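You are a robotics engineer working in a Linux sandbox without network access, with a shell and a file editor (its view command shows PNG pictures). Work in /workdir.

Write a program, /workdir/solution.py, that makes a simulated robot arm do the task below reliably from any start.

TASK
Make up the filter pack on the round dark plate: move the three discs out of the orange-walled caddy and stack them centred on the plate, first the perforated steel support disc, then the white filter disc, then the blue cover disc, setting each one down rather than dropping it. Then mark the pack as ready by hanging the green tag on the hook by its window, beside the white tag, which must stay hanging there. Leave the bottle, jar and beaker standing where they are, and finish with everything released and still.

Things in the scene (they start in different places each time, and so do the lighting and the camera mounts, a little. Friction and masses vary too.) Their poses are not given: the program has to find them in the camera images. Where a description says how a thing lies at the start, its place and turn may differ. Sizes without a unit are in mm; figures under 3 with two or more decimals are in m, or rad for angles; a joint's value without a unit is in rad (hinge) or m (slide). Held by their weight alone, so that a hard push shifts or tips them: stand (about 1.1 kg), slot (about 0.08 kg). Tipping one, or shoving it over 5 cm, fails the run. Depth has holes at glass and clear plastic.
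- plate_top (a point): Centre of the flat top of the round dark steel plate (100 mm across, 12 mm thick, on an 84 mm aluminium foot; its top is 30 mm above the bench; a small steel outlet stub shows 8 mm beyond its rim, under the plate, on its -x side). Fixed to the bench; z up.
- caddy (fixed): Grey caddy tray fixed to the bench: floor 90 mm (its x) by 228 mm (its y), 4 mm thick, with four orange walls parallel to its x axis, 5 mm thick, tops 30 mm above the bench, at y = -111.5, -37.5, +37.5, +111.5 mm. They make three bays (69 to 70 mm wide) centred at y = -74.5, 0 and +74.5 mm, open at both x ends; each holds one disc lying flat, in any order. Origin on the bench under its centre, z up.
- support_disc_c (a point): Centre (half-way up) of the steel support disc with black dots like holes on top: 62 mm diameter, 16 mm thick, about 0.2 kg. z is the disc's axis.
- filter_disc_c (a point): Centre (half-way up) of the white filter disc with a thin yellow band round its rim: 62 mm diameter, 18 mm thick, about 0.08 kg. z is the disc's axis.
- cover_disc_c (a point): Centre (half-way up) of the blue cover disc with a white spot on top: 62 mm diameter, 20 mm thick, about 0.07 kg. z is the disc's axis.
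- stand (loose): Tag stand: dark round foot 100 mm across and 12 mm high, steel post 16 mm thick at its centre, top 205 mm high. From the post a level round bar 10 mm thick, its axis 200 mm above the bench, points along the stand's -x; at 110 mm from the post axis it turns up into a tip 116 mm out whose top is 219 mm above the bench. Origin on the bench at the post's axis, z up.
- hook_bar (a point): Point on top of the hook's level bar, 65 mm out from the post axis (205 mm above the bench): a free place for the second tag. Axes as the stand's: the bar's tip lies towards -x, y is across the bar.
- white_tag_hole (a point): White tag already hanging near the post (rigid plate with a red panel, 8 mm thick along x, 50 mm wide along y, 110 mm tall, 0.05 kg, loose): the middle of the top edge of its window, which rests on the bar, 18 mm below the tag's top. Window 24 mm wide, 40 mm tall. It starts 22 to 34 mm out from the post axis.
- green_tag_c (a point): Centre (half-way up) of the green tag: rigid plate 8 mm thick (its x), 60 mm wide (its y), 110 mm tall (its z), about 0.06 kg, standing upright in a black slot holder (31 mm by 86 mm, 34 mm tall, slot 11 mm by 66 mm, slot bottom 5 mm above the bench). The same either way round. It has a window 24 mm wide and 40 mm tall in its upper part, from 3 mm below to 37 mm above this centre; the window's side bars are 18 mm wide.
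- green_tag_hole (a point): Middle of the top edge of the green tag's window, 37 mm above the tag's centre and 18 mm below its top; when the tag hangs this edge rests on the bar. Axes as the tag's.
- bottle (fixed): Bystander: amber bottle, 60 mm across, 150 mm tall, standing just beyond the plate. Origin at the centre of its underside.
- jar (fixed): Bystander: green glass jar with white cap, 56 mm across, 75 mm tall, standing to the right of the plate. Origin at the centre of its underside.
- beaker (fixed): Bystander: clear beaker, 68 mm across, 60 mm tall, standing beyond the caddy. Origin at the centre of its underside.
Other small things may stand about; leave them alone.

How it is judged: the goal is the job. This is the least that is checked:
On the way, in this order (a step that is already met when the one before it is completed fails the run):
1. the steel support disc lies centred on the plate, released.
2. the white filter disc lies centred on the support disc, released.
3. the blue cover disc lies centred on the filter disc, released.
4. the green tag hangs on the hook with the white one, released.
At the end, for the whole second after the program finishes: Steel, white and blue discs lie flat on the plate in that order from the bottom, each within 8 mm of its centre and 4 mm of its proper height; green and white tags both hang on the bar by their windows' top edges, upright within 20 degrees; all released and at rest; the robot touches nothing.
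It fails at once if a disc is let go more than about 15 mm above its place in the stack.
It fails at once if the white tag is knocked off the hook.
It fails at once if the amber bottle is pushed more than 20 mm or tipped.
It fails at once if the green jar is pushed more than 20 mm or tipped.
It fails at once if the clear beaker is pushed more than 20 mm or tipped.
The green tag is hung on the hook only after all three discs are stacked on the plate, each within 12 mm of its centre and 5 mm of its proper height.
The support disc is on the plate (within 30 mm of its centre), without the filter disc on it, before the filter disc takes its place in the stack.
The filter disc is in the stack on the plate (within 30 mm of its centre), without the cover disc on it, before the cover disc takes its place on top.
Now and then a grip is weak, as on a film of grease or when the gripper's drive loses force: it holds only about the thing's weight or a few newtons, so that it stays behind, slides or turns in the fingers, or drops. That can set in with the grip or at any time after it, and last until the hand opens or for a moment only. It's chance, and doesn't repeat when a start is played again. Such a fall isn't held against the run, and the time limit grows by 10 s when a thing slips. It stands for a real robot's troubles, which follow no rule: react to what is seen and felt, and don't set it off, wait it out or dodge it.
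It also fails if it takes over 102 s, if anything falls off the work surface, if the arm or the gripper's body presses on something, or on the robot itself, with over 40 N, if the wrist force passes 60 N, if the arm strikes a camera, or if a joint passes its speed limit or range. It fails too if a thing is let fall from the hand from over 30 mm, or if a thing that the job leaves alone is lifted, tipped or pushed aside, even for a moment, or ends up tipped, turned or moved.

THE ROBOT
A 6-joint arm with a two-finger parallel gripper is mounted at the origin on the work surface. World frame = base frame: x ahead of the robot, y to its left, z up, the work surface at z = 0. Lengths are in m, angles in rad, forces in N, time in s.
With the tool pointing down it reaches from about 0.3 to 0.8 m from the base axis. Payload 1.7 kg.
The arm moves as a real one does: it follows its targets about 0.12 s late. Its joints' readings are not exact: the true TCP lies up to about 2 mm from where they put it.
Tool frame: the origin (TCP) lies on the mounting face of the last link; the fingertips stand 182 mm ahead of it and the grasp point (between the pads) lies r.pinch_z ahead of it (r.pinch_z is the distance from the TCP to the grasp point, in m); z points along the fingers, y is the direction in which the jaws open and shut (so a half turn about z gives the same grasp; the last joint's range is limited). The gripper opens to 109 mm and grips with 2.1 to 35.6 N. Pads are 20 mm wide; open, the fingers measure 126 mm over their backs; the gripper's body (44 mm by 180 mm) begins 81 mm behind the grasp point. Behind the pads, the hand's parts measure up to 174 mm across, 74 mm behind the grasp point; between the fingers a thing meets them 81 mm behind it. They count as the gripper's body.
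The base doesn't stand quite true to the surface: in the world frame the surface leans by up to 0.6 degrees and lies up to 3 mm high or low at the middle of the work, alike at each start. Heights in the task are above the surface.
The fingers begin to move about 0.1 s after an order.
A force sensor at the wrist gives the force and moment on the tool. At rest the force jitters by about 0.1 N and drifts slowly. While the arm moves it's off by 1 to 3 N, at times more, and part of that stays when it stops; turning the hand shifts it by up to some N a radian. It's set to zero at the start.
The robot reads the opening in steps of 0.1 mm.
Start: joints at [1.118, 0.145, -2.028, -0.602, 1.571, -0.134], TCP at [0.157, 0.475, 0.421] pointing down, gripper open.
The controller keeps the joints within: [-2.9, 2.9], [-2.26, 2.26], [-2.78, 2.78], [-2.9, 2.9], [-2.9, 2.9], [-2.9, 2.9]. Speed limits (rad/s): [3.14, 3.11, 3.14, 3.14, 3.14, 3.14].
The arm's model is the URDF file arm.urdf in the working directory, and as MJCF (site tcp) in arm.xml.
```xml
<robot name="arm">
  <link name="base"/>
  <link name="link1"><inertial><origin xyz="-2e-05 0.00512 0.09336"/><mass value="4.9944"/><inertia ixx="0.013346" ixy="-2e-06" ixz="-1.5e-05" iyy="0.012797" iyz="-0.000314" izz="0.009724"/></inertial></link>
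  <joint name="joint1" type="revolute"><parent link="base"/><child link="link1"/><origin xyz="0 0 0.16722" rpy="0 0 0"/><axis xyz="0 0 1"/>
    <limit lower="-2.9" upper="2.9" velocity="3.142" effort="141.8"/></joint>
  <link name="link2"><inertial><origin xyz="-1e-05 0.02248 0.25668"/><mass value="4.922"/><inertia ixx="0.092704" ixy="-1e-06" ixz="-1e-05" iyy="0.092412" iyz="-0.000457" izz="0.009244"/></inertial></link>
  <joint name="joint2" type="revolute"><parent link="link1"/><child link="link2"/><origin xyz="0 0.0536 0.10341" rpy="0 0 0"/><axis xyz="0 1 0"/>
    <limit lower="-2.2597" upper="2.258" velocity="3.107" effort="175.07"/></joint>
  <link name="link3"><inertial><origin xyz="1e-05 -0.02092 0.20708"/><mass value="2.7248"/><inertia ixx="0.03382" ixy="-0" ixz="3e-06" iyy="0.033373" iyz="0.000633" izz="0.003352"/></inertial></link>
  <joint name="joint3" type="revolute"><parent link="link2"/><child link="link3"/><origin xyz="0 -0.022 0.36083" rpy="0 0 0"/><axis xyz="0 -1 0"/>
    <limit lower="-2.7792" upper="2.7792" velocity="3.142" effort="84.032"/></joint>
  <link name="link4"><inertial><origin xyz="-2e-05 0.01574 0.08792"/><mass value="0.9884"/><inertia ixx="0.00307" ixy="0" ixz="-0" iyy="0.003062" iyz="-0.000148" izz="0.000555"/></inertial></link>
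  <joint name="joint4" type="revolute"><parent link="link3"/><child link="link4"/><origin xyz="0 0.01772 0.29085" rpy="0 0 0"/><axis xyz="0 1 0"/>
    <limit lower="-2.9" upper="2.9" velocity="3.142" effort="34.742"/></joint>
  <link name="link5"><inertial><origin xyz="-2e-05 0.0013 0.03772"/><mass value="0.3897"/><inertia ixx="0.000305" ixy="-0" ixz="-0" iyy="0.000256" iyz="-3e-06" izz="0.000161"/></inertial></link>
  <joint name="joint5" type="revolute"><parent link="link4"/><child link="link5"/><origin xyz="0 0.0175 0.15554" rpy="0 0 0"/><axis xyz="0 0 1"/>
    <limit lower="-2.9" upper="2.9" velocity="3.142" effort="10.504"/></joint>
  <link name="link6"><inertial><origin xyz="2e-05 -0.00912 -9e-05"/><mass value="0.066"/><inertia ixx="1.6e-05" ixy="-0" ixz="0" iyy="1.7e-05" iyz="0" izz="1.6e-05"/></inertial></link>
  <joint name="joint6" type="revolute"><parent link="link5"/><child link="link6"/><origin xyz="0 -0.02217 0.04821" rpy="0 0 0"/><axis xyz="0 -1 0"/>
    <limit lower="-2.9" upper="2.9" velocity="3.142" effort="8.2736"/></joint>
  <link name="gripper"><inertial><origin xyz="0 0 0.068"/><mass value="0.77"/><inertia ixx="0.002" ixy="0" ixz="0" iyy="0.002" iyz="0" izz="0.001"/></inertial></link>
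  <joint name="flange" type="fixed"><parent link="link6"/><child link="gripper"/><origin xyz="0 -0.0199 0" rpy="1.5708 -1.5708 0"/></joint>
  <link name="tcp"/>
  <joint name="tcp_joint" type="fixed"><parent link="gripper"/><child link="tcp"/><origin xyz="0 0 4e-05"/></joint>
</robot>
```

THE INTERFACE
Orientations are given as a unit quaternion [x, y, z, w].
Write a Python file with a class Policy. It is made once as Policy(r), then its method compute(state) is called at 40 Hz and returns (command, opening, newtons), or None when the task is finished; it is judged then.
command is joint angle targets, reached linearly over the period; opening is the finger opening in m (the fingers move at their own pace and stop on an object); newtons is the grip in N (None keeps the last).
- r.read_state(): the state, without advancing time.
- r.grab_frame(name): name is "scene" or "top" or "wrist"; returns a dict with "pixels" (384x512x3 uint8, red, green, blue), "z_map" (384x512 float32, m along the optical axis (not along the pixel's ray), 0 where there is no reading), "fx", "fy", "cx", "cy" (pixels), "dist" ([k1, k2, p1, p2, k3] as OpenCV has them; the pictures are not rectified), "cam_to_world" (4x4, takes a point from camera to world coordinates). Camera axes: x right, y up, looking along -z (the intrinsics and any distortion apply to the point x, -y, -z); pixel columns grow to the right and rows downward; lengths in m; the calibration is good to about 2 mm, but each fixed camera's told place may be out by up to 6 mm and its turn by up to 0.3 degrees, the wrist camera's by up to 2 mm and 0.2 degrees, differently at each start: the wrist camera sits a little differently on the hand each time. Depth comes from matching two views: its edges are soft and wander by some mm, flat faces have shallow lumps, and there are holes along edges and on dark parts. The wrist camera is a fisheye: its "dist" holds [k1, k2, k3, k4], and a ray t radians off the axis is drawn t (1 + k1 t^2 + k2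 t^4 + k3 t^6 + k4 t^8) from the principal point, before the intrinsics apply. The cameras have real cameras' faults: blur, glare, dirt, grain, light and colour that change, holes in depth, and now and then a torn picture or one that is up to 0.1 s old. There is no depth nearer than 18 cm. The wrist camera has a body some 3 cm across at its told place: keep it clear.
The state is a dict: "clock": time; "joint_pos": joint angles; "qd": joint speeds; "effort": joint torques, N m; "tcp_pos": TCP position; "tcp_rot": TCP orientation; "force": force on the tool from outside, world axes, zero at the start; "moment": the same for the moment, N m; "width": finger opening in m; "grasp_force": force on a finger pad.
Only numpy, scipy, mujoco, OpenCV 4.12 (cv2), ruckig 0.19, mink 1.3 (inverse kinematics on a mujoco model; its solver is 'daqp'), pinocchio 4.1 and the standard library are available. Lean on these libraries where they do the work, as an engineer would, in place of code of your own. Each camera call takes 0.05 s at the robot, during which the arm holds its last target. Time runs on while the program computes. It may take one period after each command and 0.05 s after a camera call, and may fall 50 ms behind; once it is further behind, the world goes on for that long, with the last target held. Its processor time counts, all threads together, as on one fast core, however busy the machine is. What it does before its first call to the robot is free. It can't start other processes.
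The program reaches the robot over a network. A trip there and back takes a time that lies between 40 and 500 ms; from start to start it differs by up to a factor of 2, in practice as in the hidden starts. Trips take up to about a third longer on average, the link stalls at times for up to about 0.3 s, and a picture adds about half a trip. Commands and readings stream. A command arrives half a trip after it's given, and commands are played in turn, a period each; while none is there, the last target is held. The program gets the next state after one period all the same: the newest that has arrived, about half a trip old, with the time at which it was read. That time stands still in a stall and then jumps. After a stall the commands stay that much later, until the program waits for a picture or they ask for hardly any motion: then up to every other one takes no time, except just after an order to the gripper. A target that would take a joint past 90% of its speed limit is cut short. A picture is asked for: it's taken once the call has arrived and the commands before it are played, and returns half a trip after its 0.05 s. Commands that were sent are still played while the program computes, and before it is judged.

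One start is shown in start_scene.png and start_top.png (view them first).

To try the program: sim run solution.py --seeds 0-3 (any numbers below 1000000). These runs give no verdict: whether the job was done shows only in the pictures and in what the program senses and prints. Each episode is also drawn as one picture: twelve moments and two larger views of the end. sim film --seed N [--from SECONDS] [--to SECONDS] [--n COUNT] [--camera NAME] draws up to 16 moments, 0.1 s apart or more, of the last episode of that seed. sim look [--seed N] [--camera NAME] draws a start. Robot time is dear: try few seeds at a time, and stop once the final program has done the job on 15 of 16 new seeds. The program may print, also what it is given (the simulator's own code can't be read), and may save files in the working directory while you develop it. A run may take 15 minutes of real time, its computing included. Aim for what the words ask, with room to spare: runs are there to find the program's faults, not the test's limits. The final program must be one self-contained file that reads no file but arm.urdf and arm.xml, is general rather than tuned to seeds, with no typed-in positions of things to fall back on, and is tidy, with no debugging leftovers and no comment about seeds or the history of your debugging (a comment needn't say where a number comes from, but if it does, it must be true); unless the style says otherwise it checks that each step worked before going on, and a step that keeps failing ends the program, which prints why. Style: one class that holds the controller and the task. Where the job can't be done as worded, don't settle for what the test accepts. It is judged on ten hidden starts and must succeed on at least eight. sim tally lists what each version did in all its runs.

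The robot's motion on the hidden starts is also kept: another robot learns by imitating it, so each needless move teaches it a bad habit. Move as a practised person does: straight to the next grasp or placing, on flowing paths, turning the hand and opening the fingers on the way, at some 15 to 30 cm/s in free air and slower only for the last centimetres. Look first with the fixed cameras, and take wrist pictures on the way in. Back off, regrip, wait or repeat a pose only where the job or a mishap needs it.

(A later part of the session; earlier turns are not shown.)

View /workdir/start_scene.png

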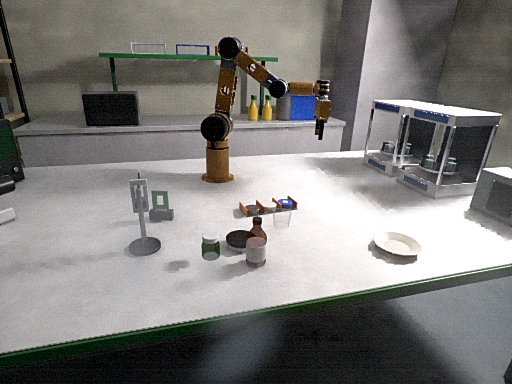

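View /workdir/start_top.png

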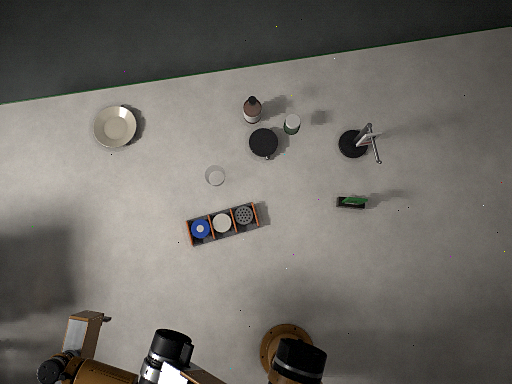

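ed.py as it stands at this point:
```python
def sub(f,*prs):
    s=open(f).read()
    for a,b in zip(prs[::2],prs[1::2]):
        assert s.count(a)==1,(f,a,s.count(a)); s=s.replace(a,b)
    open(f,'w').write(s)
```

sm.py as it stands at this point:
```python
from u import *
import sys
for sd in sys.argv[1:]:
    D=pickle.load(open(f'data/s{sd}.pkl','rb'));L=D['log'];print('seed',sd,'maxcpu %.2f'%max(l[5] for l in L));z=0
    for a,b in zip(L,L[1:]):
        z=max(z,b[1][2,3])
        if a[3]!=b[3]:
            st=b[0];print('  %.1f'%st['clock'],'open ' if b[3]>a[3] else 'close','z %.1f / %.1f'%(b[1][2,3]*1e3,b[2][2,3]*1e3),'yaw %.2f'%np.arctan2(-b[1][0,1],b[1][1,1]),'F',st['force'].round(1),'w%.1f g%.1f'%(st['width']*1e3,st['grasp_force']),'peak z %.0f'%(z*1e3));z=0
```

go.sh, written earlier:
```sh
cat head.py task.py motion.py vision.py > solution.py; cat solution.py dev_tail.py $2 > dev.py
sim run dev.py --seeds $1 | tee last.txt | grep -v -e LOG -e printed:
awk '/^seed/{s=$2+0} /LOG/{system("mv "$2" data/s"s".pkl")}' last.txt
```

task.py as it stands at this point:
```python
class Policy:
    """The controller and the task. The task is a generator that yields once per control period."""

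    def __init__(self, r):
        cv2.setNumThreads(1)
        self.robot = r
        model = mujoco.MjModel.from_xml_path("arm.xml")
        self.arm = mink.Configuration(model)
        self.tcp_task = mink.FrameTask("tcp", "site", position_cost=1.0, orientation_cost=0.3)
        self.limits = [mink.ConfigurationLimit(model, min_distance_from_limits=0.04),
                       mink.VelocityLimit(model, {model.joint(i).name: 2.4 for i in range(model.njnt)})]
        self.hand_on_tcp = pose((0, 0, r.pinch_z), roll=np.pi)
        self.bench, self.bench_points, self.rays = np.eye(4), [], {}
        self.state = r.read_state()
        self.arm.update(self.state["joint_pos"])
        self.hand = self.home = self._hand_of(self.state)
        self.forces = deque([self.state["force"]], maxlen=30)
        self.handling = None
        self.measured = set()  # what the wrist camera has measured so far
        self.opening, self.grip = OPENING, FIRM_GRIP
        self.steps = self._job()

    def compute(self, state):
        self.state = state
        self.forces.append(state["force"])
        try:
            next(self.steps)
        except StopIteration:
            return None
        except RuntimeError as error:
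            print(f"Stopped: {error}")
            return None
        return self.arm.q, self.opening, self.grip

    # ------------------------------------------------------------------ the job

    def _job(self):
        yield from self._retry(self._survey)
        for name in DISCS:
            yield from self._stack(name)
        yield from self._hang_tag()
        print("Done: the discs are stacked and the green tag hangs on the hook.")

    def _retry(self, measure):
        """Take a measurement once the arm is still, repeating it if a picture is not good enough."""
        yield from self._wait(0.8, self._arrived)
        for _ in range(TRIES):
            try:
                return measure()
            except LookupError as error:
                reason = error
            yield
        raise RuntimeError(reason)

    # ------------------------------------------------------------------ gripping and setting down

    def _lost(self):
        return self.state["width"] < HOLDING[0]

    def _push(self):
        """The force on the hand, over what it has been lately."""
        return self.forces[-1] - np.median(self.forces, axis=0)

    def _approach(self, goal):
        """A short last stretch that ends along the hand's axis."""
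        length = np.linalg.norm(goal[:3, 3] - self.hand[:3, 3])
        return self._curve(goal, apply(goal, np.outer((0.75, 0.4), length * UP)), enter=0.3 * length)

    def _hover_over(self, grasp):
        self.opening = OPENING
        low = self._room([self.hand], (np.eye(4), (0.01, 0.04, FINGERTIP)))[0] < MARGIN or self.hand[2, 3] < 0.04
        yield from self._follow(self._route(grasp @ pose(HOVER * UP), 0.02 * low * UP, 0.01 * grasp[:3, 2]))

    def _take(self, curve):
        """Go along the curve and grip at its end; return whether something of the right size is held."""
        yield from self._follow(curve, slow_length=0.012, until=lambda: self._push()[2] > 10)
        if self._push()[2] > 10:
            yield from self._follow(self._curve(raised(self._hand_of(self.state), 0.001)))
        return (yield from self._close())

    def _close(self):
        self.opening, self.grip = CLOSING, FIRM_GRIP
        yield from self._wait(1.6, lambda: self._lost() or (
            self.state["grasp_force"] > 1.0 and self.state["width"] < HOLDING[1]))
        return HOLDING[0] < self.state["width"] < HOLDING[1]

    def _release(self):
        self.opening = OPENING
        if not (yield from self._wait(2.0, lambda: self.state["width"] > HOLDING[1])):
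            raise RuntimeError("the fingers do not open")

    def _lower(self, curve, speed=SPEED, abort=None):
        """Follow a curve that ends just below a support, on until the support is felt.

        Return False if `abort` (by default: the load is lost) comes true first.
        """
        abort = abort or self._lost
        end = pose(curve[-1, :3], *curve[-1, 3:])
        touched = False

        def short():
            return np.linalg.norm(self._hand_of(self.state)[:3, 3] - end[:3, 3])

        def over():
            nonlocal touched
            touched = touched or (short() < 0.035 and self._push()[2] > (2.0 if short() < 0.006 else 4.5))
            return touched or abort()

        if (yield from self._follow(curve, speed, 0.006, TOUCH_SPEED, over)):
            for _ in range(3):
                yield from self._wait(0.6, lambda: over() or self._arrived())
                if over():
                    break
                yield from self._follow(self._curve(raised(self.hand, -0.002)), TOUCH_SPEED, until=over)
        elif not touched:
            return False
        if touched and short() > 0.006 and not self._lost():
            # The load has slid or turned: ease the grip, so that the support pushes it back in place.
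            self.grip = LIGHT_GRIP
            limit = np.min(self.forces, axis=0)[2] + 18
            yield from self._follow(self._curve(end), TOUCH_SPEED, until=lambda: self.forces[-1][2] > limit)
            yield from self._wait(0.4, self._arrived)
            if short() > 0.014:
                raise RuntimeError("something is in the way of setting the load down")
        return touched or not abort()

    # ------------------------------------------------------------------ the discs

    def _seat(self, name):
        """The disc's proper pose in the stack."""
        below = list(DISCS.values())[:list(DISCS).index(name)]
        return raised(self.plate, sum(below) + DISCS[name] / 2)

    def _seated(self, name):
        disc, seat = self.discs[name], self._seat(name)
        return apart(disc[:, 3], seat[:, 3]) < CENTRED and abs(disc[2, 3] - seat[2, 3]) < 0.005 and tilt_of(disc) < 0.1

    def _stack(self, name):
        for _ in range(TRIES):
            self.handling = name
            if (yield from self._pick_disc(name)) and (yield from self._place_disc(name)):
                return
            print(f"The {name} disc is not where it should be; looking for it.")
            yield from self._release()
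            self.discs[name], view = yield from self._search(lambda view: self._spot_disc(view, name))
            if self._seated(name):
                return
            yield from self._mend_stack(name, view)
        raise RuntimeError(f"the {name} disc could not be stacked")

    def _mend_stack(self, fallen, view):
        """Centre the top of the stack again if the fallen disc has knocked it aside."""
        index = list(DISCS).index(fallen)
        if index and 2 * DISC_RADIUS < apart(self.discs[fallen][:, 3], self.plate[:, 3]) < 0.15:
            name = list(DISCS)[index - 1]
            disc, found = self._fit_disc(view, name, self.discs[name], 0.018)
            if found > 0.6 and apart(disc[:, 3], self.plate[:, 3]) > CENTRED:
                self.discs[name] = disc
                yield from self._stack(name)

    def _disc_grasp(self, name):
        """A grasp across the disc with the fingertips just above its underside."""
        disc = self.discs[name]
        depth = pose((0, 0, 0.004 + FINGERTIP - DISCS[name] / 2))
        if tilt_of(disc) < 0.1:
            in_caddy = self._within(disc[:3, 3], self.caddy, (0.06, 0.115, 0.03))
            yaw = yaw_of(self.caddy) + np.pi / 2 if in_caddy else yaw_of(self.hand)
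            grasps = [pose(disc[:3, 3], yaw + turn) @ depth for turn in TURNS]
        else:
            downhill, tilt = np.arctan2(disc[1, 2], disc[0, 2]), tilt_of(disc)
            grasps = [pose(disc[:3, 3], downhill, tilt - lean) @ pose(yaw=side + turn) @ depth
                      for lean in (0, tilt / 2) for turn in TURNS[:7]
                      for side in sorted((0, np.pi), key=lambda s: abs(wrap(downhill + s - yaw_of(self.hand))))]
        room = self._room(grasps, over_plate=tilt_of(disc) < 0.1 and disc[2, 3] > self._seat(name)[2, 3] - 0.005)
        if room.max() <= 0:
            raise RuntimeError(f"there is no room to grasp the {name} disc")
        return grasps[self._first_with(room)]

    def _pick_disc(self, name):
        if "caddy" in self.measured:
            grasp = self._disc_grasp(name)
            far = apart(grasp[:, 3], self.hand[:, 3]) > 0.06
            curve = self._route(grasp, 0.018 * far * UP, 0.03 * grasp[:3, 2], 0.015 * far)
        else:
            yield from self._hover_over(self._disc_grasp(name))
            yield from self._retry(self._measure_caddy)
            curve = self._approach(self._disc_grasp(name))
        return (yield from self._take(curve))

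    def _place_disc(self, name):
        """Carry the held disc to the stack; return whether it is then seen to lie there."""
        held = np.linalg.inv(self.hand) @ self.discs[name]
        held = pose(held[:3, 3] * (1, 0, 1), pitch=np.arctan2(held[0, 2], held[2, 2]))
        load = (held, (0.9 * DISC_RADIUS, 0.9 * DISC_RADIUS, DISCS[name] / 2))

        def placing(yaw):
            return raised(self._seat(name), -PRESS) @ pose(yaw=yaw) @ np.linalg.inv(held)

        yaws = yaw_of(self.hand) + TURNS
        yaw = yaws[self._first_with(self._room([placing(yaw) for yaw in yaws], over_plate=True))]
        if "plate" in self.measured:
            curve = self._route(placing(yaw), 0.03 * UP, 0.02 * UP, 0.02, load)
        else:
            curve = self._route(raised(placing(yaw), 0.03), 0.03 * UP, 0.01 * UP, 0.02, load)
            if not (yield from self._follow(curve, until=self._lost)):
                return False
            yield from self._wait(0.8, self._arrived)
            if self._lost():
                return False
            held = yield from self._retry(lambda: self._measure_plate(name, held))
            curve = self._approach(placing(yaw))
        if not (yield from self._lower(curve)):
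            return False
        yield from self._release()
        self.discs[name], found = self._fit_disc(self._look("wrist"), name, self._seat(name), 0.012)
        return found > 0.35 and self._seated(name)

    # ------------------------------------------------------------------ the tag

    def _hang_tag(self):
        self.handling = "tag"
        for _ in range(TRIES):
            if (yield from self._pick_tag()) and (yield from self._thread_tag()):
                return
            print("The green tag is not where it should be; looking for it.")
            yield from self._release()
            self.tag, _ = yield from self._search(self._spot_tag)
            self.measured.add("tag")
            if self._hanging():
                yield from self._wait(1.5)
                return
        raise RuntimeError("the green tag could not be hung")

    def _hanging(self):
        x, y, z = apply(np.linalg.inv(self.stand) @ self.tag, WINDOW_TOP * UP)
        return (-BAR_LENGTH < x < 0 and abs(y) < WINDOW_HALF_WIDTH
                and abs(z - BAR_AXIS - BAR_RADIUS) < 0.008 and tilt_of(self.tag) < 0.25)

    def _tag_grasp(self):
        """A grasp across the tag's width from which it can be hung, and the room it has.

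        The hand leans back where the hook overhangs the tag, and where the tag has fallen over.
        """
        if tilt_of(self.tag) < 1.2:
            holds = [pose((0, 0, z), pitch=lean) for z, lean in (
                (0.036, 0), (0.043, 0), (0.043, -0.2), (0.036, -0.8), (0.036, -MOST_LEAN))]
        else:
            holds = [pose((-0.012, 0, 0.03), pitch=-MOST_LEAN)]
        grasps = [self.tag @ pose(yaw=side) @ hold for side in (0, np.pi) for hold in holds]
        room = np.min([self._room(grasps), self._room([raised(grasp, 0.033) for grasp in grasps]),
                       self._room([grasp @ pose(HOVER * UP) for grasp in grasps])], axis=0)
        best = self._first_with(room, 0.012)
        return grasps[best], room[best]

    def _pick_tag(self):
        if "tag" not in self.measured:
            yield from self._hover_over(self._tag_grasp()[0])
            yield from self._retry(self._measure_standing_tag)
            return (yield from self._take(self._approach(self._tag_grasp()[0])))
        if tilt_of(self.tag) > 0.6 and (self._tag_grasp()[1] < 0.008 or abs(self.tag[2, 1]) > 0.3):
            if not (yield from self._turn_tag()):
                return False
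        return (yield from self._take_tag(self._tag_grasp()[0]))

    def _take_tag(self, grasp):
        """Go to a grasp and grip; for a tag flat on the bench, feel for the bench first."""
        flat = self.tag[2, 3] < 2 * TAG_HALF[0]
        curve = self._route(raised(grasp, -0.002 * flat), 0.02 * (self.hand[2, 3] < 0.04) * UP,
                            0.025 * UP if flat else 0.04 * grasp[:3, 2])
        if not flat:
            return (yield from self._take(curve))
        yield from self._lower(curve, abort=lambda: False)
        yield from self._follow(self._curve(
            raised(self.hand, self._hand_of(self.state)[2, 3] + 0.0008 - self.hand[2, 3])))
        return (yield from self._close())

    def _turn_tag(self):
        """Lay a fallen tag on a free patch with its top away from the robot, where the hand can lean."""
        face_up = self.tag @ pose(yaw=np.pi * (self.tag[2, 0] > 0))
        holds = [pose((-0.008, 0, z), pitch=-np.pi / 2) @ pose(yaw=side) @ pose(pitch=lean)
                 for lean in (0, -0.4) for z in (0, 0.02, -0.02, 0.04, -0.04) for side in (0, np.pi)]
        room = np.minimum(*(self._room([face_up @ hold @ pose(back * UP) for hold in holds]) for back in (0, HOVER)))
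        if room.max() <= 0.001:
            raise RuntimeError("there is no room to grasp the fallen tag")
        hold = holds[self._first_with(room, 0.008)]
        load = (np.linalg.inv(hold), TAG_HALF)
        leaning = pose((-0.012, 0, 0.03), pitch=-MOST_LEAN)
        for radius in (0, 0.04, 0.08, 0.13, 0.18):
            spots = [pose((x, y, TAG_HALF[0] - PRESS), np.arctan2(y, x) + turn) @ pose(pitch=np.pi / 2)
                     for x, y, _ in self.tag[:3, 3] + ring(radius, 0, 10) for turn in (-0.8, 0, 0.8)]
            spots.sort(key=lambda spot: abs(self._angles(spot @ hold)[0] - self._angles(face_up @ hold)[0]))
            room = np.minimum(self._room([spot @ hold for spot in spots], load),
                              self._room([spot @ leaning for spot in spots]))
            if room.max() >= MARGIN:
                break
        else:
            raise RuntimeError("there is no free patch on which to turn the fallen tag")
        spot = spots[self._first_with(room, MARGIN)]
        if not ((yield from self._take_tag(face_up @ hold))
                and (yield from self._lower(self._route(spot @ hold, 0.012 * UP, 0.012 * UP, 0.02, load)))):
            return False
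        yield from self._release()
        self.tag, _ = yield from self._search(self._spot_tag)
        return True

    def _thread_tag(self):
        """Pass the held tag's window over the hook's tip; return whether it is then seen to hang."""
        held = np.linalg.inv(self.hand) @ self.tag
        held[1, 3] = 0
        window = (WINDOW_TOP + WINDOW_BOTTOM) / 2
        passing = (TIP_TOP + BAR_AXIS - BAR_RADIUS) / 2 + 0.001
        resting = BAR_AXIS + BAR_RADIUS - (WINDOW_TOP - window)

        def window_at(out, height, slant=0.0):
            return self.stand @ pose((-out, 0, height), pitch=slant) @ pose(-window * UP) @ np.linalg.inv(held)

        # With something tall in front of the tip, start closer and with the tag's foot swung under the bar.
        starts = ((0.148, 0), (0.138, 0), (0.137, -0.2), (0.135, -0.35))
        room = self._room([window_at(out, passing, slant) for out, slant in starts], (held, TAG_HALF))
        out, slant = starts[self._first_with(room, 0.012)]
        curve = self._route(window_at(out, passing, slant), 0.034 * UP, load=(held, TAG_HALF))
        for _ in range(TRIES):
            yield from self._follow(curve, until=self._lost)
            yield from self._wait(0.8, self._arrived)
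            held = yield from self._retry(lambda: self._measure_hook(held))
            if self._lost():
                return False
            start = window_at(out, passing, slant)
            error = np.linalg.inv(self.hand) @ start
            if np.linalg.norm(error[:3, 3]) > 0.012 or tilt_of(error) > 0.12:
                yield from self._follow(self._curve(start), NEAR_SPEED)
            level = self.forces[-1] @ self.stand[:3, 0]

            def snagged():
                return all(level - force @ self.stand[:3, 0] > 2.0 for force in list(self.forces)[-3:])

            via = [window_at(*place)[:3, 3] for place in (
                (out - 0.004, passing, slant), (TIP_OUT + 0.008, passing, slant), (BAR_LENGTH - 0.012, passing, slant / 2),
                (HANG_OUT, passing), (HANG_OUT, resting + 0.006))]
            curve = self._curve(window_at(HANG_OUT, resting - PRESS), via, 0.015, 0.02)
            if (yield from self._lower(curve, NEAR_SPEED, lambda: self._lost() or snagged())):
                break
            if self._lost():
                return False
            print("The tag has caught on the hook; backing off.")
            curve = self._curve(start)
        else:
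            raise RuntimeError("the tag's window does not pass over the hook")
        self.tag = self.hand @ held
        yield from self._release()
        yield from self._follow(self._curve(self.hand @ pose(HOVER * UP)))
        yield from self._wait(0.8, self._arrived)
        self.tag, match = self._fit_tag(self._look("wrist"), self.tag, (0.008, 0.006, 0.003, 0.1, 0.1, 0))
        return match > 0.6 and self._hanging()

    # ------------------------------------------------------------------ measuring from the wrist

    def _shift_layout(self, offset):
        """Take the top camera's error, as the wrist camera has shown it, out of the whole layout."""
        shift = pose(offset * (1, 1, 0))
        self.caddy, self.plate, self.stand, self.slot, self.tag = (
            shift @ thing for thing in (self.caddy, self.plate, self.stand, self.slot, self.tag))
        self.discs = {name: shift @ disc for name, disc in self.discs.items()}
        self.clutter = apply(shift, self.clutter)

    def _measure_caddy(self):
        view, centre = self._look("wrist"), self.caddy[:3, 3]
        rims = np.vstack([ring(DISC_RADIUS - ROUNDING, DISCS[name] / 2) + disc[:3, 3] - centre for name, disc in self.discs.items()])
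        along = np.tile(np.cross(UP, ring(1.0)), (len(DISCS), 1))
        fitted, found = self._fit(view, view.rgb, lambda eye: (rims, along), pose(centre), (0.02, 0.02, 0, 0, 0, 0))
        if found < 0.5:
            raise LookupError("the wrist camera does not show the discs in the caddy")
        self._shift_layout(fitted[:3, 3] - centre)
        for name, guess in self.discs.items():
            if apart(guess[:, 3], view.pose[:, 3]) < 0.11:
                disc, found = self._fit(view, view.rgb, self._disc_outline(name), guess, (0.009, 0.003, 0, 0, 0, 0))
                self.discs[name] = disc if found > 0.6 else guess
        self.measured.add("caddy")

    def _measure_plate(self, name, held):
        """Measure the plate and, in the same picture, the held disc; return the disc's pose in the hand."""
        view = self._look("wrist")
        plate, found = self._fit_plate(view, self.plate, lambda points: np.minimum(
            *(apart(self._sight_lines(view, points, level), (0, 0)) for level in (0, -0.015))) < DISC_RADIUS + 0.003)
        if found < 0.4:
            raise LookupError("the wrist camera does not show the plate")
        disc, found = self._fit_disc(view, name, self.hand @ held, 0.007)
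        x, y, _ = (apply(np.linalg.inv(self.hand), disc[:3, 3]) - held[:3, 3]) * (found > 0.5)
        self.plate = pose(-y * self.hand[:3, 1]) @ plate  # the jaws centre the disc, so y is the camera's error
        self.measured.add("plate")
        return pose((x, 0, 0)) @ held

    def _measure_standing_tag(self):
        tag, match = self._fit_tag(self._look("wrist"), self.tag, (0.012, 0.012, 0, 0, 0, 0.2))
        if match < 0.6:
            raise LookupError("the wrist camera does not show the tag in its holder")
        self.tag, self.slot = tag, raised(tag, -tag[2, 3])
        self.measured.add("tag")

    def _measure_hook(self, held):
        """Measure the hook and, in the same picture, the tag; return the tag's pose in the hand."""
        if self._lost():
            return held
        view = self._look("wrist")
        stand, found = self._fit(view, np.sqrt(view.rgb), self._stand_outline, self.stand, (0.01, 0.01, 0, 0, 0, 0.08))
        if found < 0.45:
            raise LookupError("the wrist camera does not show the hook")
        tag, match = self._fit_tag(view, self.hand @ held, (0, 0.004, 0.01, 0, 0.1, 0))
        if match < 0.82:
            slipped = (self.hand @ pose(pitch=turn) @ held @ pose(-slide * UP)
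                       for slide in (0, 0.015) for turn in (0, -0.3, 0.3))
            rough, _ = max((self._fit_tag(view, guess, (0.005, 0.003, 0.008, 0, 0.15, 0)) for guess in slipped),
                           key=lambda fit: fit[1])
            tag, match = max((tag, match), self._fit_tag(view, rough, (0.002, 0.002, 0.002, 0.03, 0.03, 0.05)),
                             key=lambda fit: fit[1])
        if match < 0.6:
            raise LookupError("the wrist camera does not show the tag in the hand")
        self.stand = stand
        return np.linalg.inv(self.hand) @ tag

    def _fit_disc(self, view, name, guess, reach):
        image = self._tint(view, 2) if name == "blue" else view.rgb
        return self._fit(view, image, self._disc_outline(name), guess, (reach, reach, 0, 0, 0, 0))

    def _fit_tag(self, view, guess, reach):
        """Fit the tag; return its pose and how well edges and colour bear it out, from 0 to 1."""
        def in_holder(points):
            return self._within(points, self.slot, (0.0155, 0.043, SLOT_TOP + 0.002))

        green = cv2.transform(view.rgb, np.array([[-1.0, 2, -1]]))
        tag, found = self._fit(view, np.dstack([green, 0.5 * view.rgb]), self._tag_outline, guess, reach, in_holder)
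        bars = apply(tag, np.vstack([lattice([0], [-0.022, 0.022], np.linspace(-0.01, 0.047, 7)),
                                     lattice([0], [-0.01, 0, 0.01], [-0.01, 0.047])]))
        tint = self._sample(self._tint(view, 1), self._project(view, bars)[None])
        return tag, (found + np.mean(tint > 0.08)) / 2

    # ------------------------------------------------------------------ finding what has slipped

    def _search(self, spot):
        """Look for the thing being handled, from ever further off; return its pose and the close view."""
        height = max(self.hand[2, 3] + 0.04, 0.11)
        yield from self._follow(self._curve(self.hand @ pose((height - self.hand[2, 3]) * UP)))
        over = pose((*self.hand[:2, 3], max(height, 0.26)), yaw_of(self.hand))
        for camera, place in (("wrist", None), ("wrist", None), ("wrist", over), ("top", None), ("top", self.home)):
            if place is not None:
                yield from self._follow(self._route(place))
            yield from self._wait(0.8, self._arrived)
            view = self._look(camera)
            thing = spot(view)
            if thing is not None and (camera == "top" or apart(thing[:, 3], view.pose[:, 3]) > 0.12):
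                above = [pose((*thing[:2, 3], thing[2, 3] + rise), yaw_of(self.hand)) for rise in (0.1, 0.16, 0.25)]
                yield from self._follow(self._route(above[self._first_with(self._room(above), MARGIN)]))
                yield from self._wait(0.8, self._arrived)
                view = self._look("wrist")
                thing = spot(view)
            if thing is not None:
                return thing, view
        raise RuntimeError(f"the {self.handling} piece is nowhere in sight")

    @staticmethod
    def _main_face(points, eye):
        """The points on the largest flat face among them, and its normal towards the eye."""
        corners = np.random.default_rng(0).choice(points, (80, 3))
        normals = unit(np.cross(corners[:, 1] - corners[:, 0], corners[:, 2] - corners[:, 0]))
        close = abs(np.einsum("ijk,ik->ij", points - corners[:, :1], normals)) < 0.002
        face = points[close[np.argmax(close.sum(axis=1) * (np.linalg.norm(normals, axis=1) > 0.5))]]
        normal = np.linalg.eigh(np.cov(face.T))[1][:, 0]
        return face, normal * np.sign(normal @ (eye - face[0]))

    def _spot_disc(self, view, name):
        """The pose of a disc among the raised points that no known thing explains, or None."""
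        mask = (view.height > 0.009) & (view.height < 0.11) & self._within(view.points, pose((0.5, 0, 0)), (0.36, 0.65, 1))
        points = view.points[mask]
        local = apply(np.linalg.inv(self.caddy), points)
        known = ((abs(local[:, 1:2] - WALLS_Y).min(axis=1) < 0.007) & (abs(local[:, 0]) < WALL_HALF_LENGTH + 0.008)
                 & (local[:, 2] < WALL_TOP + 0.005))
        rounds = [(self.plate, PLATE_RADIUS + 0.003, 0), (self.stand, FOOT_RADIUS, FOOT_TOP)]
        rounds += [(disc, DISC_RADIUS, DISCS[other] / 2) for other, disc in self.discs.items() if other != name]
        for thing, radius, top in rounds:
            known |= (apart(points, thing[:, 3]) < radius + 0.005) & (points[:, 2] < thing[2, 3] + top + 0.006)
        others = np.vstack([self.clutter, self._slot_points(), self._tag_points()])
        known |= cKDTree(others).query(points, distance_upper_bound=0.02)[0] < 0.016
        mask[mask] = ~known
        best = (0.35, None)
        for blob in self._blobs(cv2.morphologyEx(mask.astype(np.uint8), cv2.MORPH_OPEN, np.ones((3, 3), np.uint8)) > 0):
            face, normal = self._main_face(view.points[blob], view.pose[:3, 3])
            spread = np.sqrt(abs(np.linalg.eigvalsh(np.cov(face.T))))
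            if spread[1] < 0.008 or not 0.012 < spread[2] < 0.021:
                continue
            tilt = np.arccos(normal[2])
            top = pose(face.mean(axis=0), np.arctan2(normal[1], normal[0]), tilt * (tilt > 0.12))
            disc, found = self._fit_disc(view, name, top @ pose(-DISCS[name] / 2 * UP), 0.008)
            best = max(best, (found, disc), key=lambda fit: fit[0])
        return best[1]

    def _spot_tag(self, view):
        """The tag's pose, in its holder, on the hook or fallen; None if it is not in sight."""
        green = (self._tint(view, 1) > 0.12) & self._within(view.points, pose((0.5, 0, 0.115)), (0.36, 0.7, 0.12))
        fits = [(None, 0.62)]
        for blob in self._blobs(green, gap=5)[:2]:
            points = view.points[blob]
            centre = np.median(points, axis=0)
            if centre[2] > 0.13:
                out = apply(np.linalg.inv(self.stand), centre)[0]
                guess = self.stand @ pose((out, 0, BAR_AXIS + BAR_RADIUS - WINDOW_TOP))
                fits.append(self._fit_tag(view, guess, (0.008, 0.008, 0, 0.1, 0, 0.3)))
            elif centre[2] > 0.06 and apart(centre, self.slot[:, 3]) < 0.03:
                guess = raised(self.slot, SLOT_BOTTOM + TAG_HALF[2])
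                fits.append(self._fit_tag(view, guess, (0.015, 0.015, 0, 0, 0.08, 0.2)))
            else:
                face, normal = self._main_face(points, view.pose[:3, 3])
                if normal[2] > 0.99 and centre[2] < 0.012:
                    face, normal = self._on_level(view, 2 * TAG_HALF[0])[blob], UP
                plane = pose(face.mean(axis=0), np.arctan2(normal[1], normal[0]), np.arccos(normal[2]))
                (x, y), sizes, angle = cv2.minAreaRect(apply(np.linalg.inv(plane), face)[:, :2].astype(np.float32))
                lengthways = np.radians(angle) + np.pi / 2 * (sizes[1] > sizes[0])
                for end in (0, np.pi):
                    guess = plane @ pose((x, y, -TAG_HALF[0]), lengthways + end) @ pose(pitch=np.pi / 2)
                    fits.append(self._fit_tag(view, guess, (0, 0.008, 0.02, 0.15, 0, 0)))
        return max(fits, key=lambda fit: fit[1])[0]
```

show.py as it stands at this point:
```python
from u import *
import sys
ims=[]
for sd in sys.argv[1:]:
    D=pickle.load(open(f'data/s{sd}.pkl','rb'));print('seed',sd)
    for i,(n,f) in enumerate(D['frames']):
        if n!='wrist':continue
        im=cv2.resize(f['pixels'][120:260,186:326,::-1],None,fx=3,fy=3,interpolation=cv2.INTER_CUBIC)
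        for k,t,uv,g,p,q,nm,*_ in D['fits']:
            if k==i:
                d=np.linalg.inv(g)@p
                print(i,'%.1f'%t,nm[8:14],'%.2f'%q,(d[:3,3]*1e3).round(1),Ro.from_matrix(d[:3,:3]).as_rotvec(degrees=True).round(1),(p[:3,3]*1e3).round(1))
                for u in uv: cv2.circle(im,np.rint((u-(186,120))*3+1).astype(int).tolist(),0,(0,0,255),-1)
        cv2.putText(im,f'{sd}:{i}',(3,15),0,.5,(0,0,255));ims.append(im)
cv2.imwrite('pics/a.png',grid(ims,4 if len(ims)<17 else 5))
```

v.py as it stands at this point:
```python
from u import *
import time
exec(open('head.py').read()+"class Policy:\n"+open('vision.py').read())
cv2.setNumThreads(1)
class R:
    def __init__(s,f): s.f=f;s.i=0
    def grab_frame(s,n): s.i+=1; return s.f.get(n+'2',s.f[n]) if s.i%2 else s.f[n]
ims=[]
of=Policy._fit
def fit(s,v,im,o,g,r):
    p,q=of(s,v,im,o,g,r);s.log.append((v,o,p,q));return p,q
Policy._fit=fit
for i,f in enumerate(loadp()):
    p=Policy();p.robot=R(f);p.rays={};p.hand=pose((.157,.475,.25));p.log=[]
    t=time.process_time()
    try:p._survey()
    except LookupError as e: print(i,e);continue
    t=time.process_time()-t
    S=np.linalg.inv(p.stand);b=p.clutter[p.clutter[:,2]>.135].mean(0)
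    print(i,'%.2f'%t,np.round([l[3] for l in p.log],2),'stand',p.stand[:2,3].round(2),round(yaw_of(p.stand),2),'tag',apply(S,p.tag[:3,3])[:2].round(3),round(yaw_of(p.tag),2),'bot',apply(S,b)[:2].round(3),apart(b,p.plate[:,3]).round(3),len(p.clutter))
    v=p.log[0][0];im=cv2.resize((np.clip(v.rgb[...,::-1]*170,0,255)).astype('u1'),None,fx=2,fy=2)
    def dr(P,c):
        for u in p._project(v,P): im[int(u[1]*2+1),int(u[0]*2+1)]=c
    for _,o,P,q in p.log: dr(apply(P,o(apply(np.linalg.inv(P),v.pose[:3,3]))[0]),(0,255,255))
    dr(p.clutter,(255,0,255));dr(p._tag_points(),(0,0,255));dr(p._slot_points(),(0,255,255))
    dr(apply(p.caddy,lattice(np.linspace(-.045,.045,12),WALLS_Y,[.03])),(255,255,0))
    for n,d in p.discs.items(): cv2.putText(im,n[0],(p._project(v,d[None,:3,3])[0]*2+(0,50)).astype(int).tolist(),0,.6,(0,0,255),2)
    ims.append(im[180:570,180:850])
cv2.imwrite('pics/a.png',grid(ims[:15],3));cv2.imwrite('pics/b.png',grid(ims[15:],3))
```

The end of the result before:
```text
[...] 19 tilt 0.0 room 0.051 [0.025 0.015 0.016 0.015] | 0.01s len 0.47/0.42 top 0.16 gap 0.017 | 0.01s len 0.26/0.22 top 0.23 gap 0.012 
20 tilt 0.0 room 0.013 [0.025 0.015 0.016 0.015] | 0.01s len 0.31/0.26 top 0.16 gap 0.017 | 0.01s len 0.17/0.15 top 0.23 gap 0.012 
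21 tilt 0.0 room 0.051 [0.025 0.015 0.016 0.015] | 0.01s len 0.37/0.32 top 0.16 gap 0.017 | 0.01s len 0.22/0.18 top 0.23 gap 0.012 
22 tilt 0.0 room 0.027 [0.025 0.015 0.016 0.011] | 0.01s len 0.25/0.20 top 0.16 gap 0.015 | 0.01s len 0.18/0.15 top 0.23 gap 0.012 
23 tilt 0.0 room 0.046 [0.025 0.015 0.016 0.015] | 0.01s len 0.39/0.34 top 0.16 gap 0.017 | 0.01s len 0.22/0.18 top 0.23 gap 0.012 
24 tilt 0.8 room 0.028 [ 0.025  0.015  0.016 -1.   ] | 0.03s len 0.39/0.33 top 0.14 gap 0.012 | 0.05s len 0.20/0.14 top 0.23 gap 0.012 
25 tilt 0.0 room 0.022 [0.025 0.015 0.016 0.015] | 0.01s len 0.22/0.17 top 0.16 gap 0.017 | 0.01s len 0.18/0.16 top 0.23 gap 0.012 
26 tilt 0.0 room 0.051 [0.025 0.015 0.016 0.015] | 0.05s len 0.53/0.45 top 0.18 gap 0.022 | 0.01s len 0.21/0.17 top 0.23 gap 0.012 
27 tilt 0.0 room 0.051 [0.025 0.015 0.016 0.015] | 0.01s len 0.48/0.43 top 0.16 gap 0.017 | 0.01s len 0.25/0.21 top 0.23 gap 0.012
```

```bash
cd /workdir; python - <<'E'
from ed import sub
sub('task.py','''self._wait(1.0, lambda: self._lost() or (
            self.state["grasp_force"] > 1.0''','''self._wait(1.6, lambda: self._lost() or (
            self.state["grasp_force"] > 1.0''')
sub('show.py',"None,fx=3,fy=3","None,fx=2,fy=2","*3+1)","*2+.5)","grid(ims,4 if len(ims)<17 else 5)","grid(ims,7)")
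E
bash go.sh 7,13,24; python show.py 7 13 24; python sm.py 7 13 24 | grep -v close
```

View /workdir/pics/a.png

```text
seed 7: ran (35.91 s, 0.12 s of it while the program computed)
  peaks (forces smoothed over 0.04 s; joint_speed as a share of its limit): {'wrist_N': 8.87, 'joint_speed': 0.37}
    Done: the discs are stacked and the green tag hangs on the hook.
seed 13: ran (30.37 s, 0.12 s of it while the program computed)
  peaks (forces smoothed over 0.04 s; joint_speed as a share of its limit): {'wrist_N': 6.38, 'joint_speed': 0.27}
    Done: the discs are stacked and the green tag hangs on the hook.
seed 24: ran (35.67 s, 0.18 s of it while the program computed)
  peaks (forces smoothed over 0.04 s; joint_speed as a share of its limit): {'wrist_N': 5.4, 'joint_speed': 0.51}
    Done: the discs are stacked and the green tag hangs on the hook.
seed 7 drawn, picture: /workdir/pics/film_36_7.png
seed 13 drawn, picture: /workdir/pics/film_36_13.png
seed 24 drawn, picture: /workdir/pics/film_36_24.png
3 run
seed 7
2 3.0 measur 0.85 [1.  4.3 0. ] [0. 0. 0.] [395.4 378.5   0. ]
2 3.0 round_ 0.76 [0.1 0.2 0. ] [0. 0. 0.] [434. 315.  12.]
2 3.0 round_ 0.78 [ 0.5 -0.8  0. ] [0. 0. 0.] [369.3 450.   13. ]
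2 3.0 round_ 0.92 [-0.8  0.7  0. ] [0. 0. 0.] [392.6 377.2  14. ]
3 7.4 round_ 1.00 [ 1.1 -0.6  0. ] [0. 0. 0.] [572.9 -73.4  30. ]
3 7.4 round_ 0.77 [ 0.3 -0.1  0. ] [-0. -0. -0.] [572.1 -72.6  66.5]
4 8.9 round_ 0.67 [-0.3 -1.2  0. ] [0. 0. 0.] [572.5 -74.5  38. ]
5 17.3 round_ 0.86 [0.8 1.  0. ] [0. 0. 0.] [573.6 -72.3  55. ]
6 24.5 round_ 0.77 [ 1.2 -0.3  0. ] [0. 0. 0.] [574.1 -73.6  74. ]
7 28.2 tag_ou 0.56 [-0.1 -0.5  0. ] [0.  0.  1.8] [ 460.5 -342.5   60. ]
8 31.1 stand_ 0.67 [-0.4 -1.3  0. ] [0.  0.  0.8] [ 644.  -317.9    0. ]
8 31.1 tag_ou 0.88 [-0.  -1.3  3.3] [-0.   0.9 -0. ] [ 502.  -277.4  194.2]
9 34.3 tag_ou 0.87 [-0.3  0.3  0.1] [-0.1 -0.3 -0. ] [ 578.2 -299.7  167.1]
seed 13
2 2.7 measur 0.89 [-2.7 -0.8  0. ] [0. 0. 0.] [459.6 327.3   0. ]
2 2.7 round_ 0.76 [-0.3 -0.2  0. ] [ 0.  0. -0.] [453.4 331.   12. ]
2 2.7 round_ 1.00 [ 0.2 -0.2  0. ] [ 0.  0. -0.] [495.8 391.   13. ]
3 6.5 round_ 1.00 [ 1.9 -0.9  0. ] [0. 0. 0.] [558.1  27.1  30. ]
3 6.5 round_ 0.81 [ 1.2 -1.1  0. ] [-0. -0. -0.] [557.8  27.6  66.5]
4 7.7 round_ 0.66 [-0.2 -2.2  0. ] [0. 0. 0.] [557.3  25.8  38. ]
5 13.8 round_ 0.85 [ 2.9 -0.5  0. ] [0. 0. 0.] [560.5  27.6  55. ]
6 19.0 round_ 0.58 [ 3.1 -0.4  0. ] [0. 0. 0.] [560.6  27.6  74. ]
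7 22.5 tag_ou 0.62 [ 3.4 -2.5  0. ] [ 0.   0.  -1.8] [ 330.6 -388.1   60. ]
8 25.8 stand_ 0.72 [ 2.8 -4.9  0. ] [ 0.   0.  -0.4] [ 620.9 -227.7    0. ]
8 25.8 tag_ou 0.95 [ 0.  -2.3  2.9] [-0.   0.3  0. ] [ 471.4 -247.   193.7]
9 28.9 tag_ou 0.84 [ 0.1 -0.2 -2.1] [ 0.4 -0.6  0. ] [ 553.7 -237.3  164.9]
seed 24
2 2.7 measur 0.67 [ 5.8 -2.8  0. ] [0. 0. 0.] [446.4 367.9   0. ]
2 2.7 round_ 0.77 [-0.2 -0.6  0. ] [ 0.  0. -0.] [452.4 364.4  12. ]
2 2.7 round_ 0.81 [0.7 1.4 0. ] [ 0.  0. -0.] [462.5 441.7  14. ]
3 6.9 round_ 0.97 [ 1.7 -2.4  0. ] [0. 0. 0.] [589.2   3.3  30. ]
3 6.9 round_ 0.80 [0.2 0.5 0. ] [-0.  0.  0.] [587.4   6.   65. ]
4 8.2 round_ 0.68 [-0.7 -0.2  0. ] [0. 0. 0.] [588.9   2.8  38. ]
5 14.3 round_ 0.83 [0.4 0.  0. ] [0. 0. 0.] [589.9   3.   55. ]
6 21.4 round_ 0.68 [ 0.2 -0.4  0. ] [0. 0. 0.] [589.7   2.6  74. ]
7 24.6 tag_ou 0.90 [ 5.5 -5.9  0. ] [0.  0.  1.3] [ 487.6 -298.3   60. ]
8 27.8 stand_ 0.76 [ 5.1 -5.4  0. ] [ 0.  0. -2.] [ 582.8 -348.5    0. ]
8 27.8 tag_ou 0.47 [ 0.   0.8 11.4] [-0.  -5.8 -0. ] [ 435.9 -305.   202.4]
8 27.8 tag_ou 0.47 [-5.3  1.3 29.4] [-0.  -6.6 -0. ] [ 430.9 -303.2  220.4]
8 27.8 tag_ou 0.93 [  8.9   2.1 -49.6] [ 0.  -2.1  0. ] [ 469.  -312.   147.8]
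8 27.8 tag_ou 0.46 [ 6.9  1.1 -6.7] [-0.  -7.4 -0. ] [ 430.2 -303.2  184.1]
8 27.8 tag_ou 0.54 [-5.9  1.5 46.5] [-0.  -6.9 -0. ] [ 430.4 -302.8  222.5]
8 27.8 tag_ou 0.93 [ 11.7   1.9 -98.1] [ 0.  -2.1  0. ] [ 489.8 -317.5   88. ]
8 27.8 tag_ou 0.62 [7.  1.2 7.7] [-0. -7. -0.] [ 430.1 -303.1  183.6]
8 27.8 tag_ou 0.60 [ 0.8  0.1 -0. ] [-0.1 -1.3 -0.2] [ 490.5 -317.5   88.3]
9 34.1 tag_ou 0.74 [7.2 6.1 0.2] [ 0.6 -4.6  0. ] [ 526.2 -325.7  161.2]
seed 7 maxcpu 0.28
  8.6 open  z 44.2 / 45.3 yaw 1.04 F [-0.6  0.2  3.7] w61.4 g25.0 peak z 103
  17.0 open  z 60.2 / 61.4 yaw 2.24 F [-0.7  0.   1.3] w61.4 g25.0 peak z 102
  24.2 open  z 78.2 / 79.9 yaw 2.24 F [-0.9 -0.2  4. ] w61.5 g25.0 peak z 118
  33.0 open  z 199.7 / 203.9 yaw -0.27 F [-1.1  0.7  3.2] w59.8 g25.0 peak z 227
seed 13 maxcpu 0.31
  7.5 open  z 44.2 / 45.0 yaw 0.55 F [-1.1  0.6  2.1] w61.4 g25.0 peak z 103
  13.5 open  z 60.2 / 61.7 yaw 0.75 F [-0.4  0.1  1.4] w61.4 g25.0 peak z 102
  18.7 open  z 78.2 / 79.9 yaw 0.85 F [-0.7  0.1  4.8] w61.5 g25.0 peak z 118
  27.7 open  z 200.1 / 202.7 yaw 0.14 F [-0.6  0.8  4.2] w59.8 g25.0 peak z 227
seed 24 maxcpu 0.29
  7.9 open  z 44.2 / 45.0 yaw 0.74 F [-1.   0.5  3.8] w61.5 g25.0 peak z 103
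  14.0 open  z 60.2 / 61.7 yaw 0.94 F [-0.9  0.5  2.9] w61.5 g25.0 peak z 102
  20.9 open  z 78.2 / 79.8 yaw 1.04 F [-0.5  0.1  2.8] w61.5 g25.0 peak z 118
  32.9 open  z 310.5 / 312.5 yaw -0.28 F [ 0.2  0.5 -0.1] w59.8 g25.0 peak z 341
```

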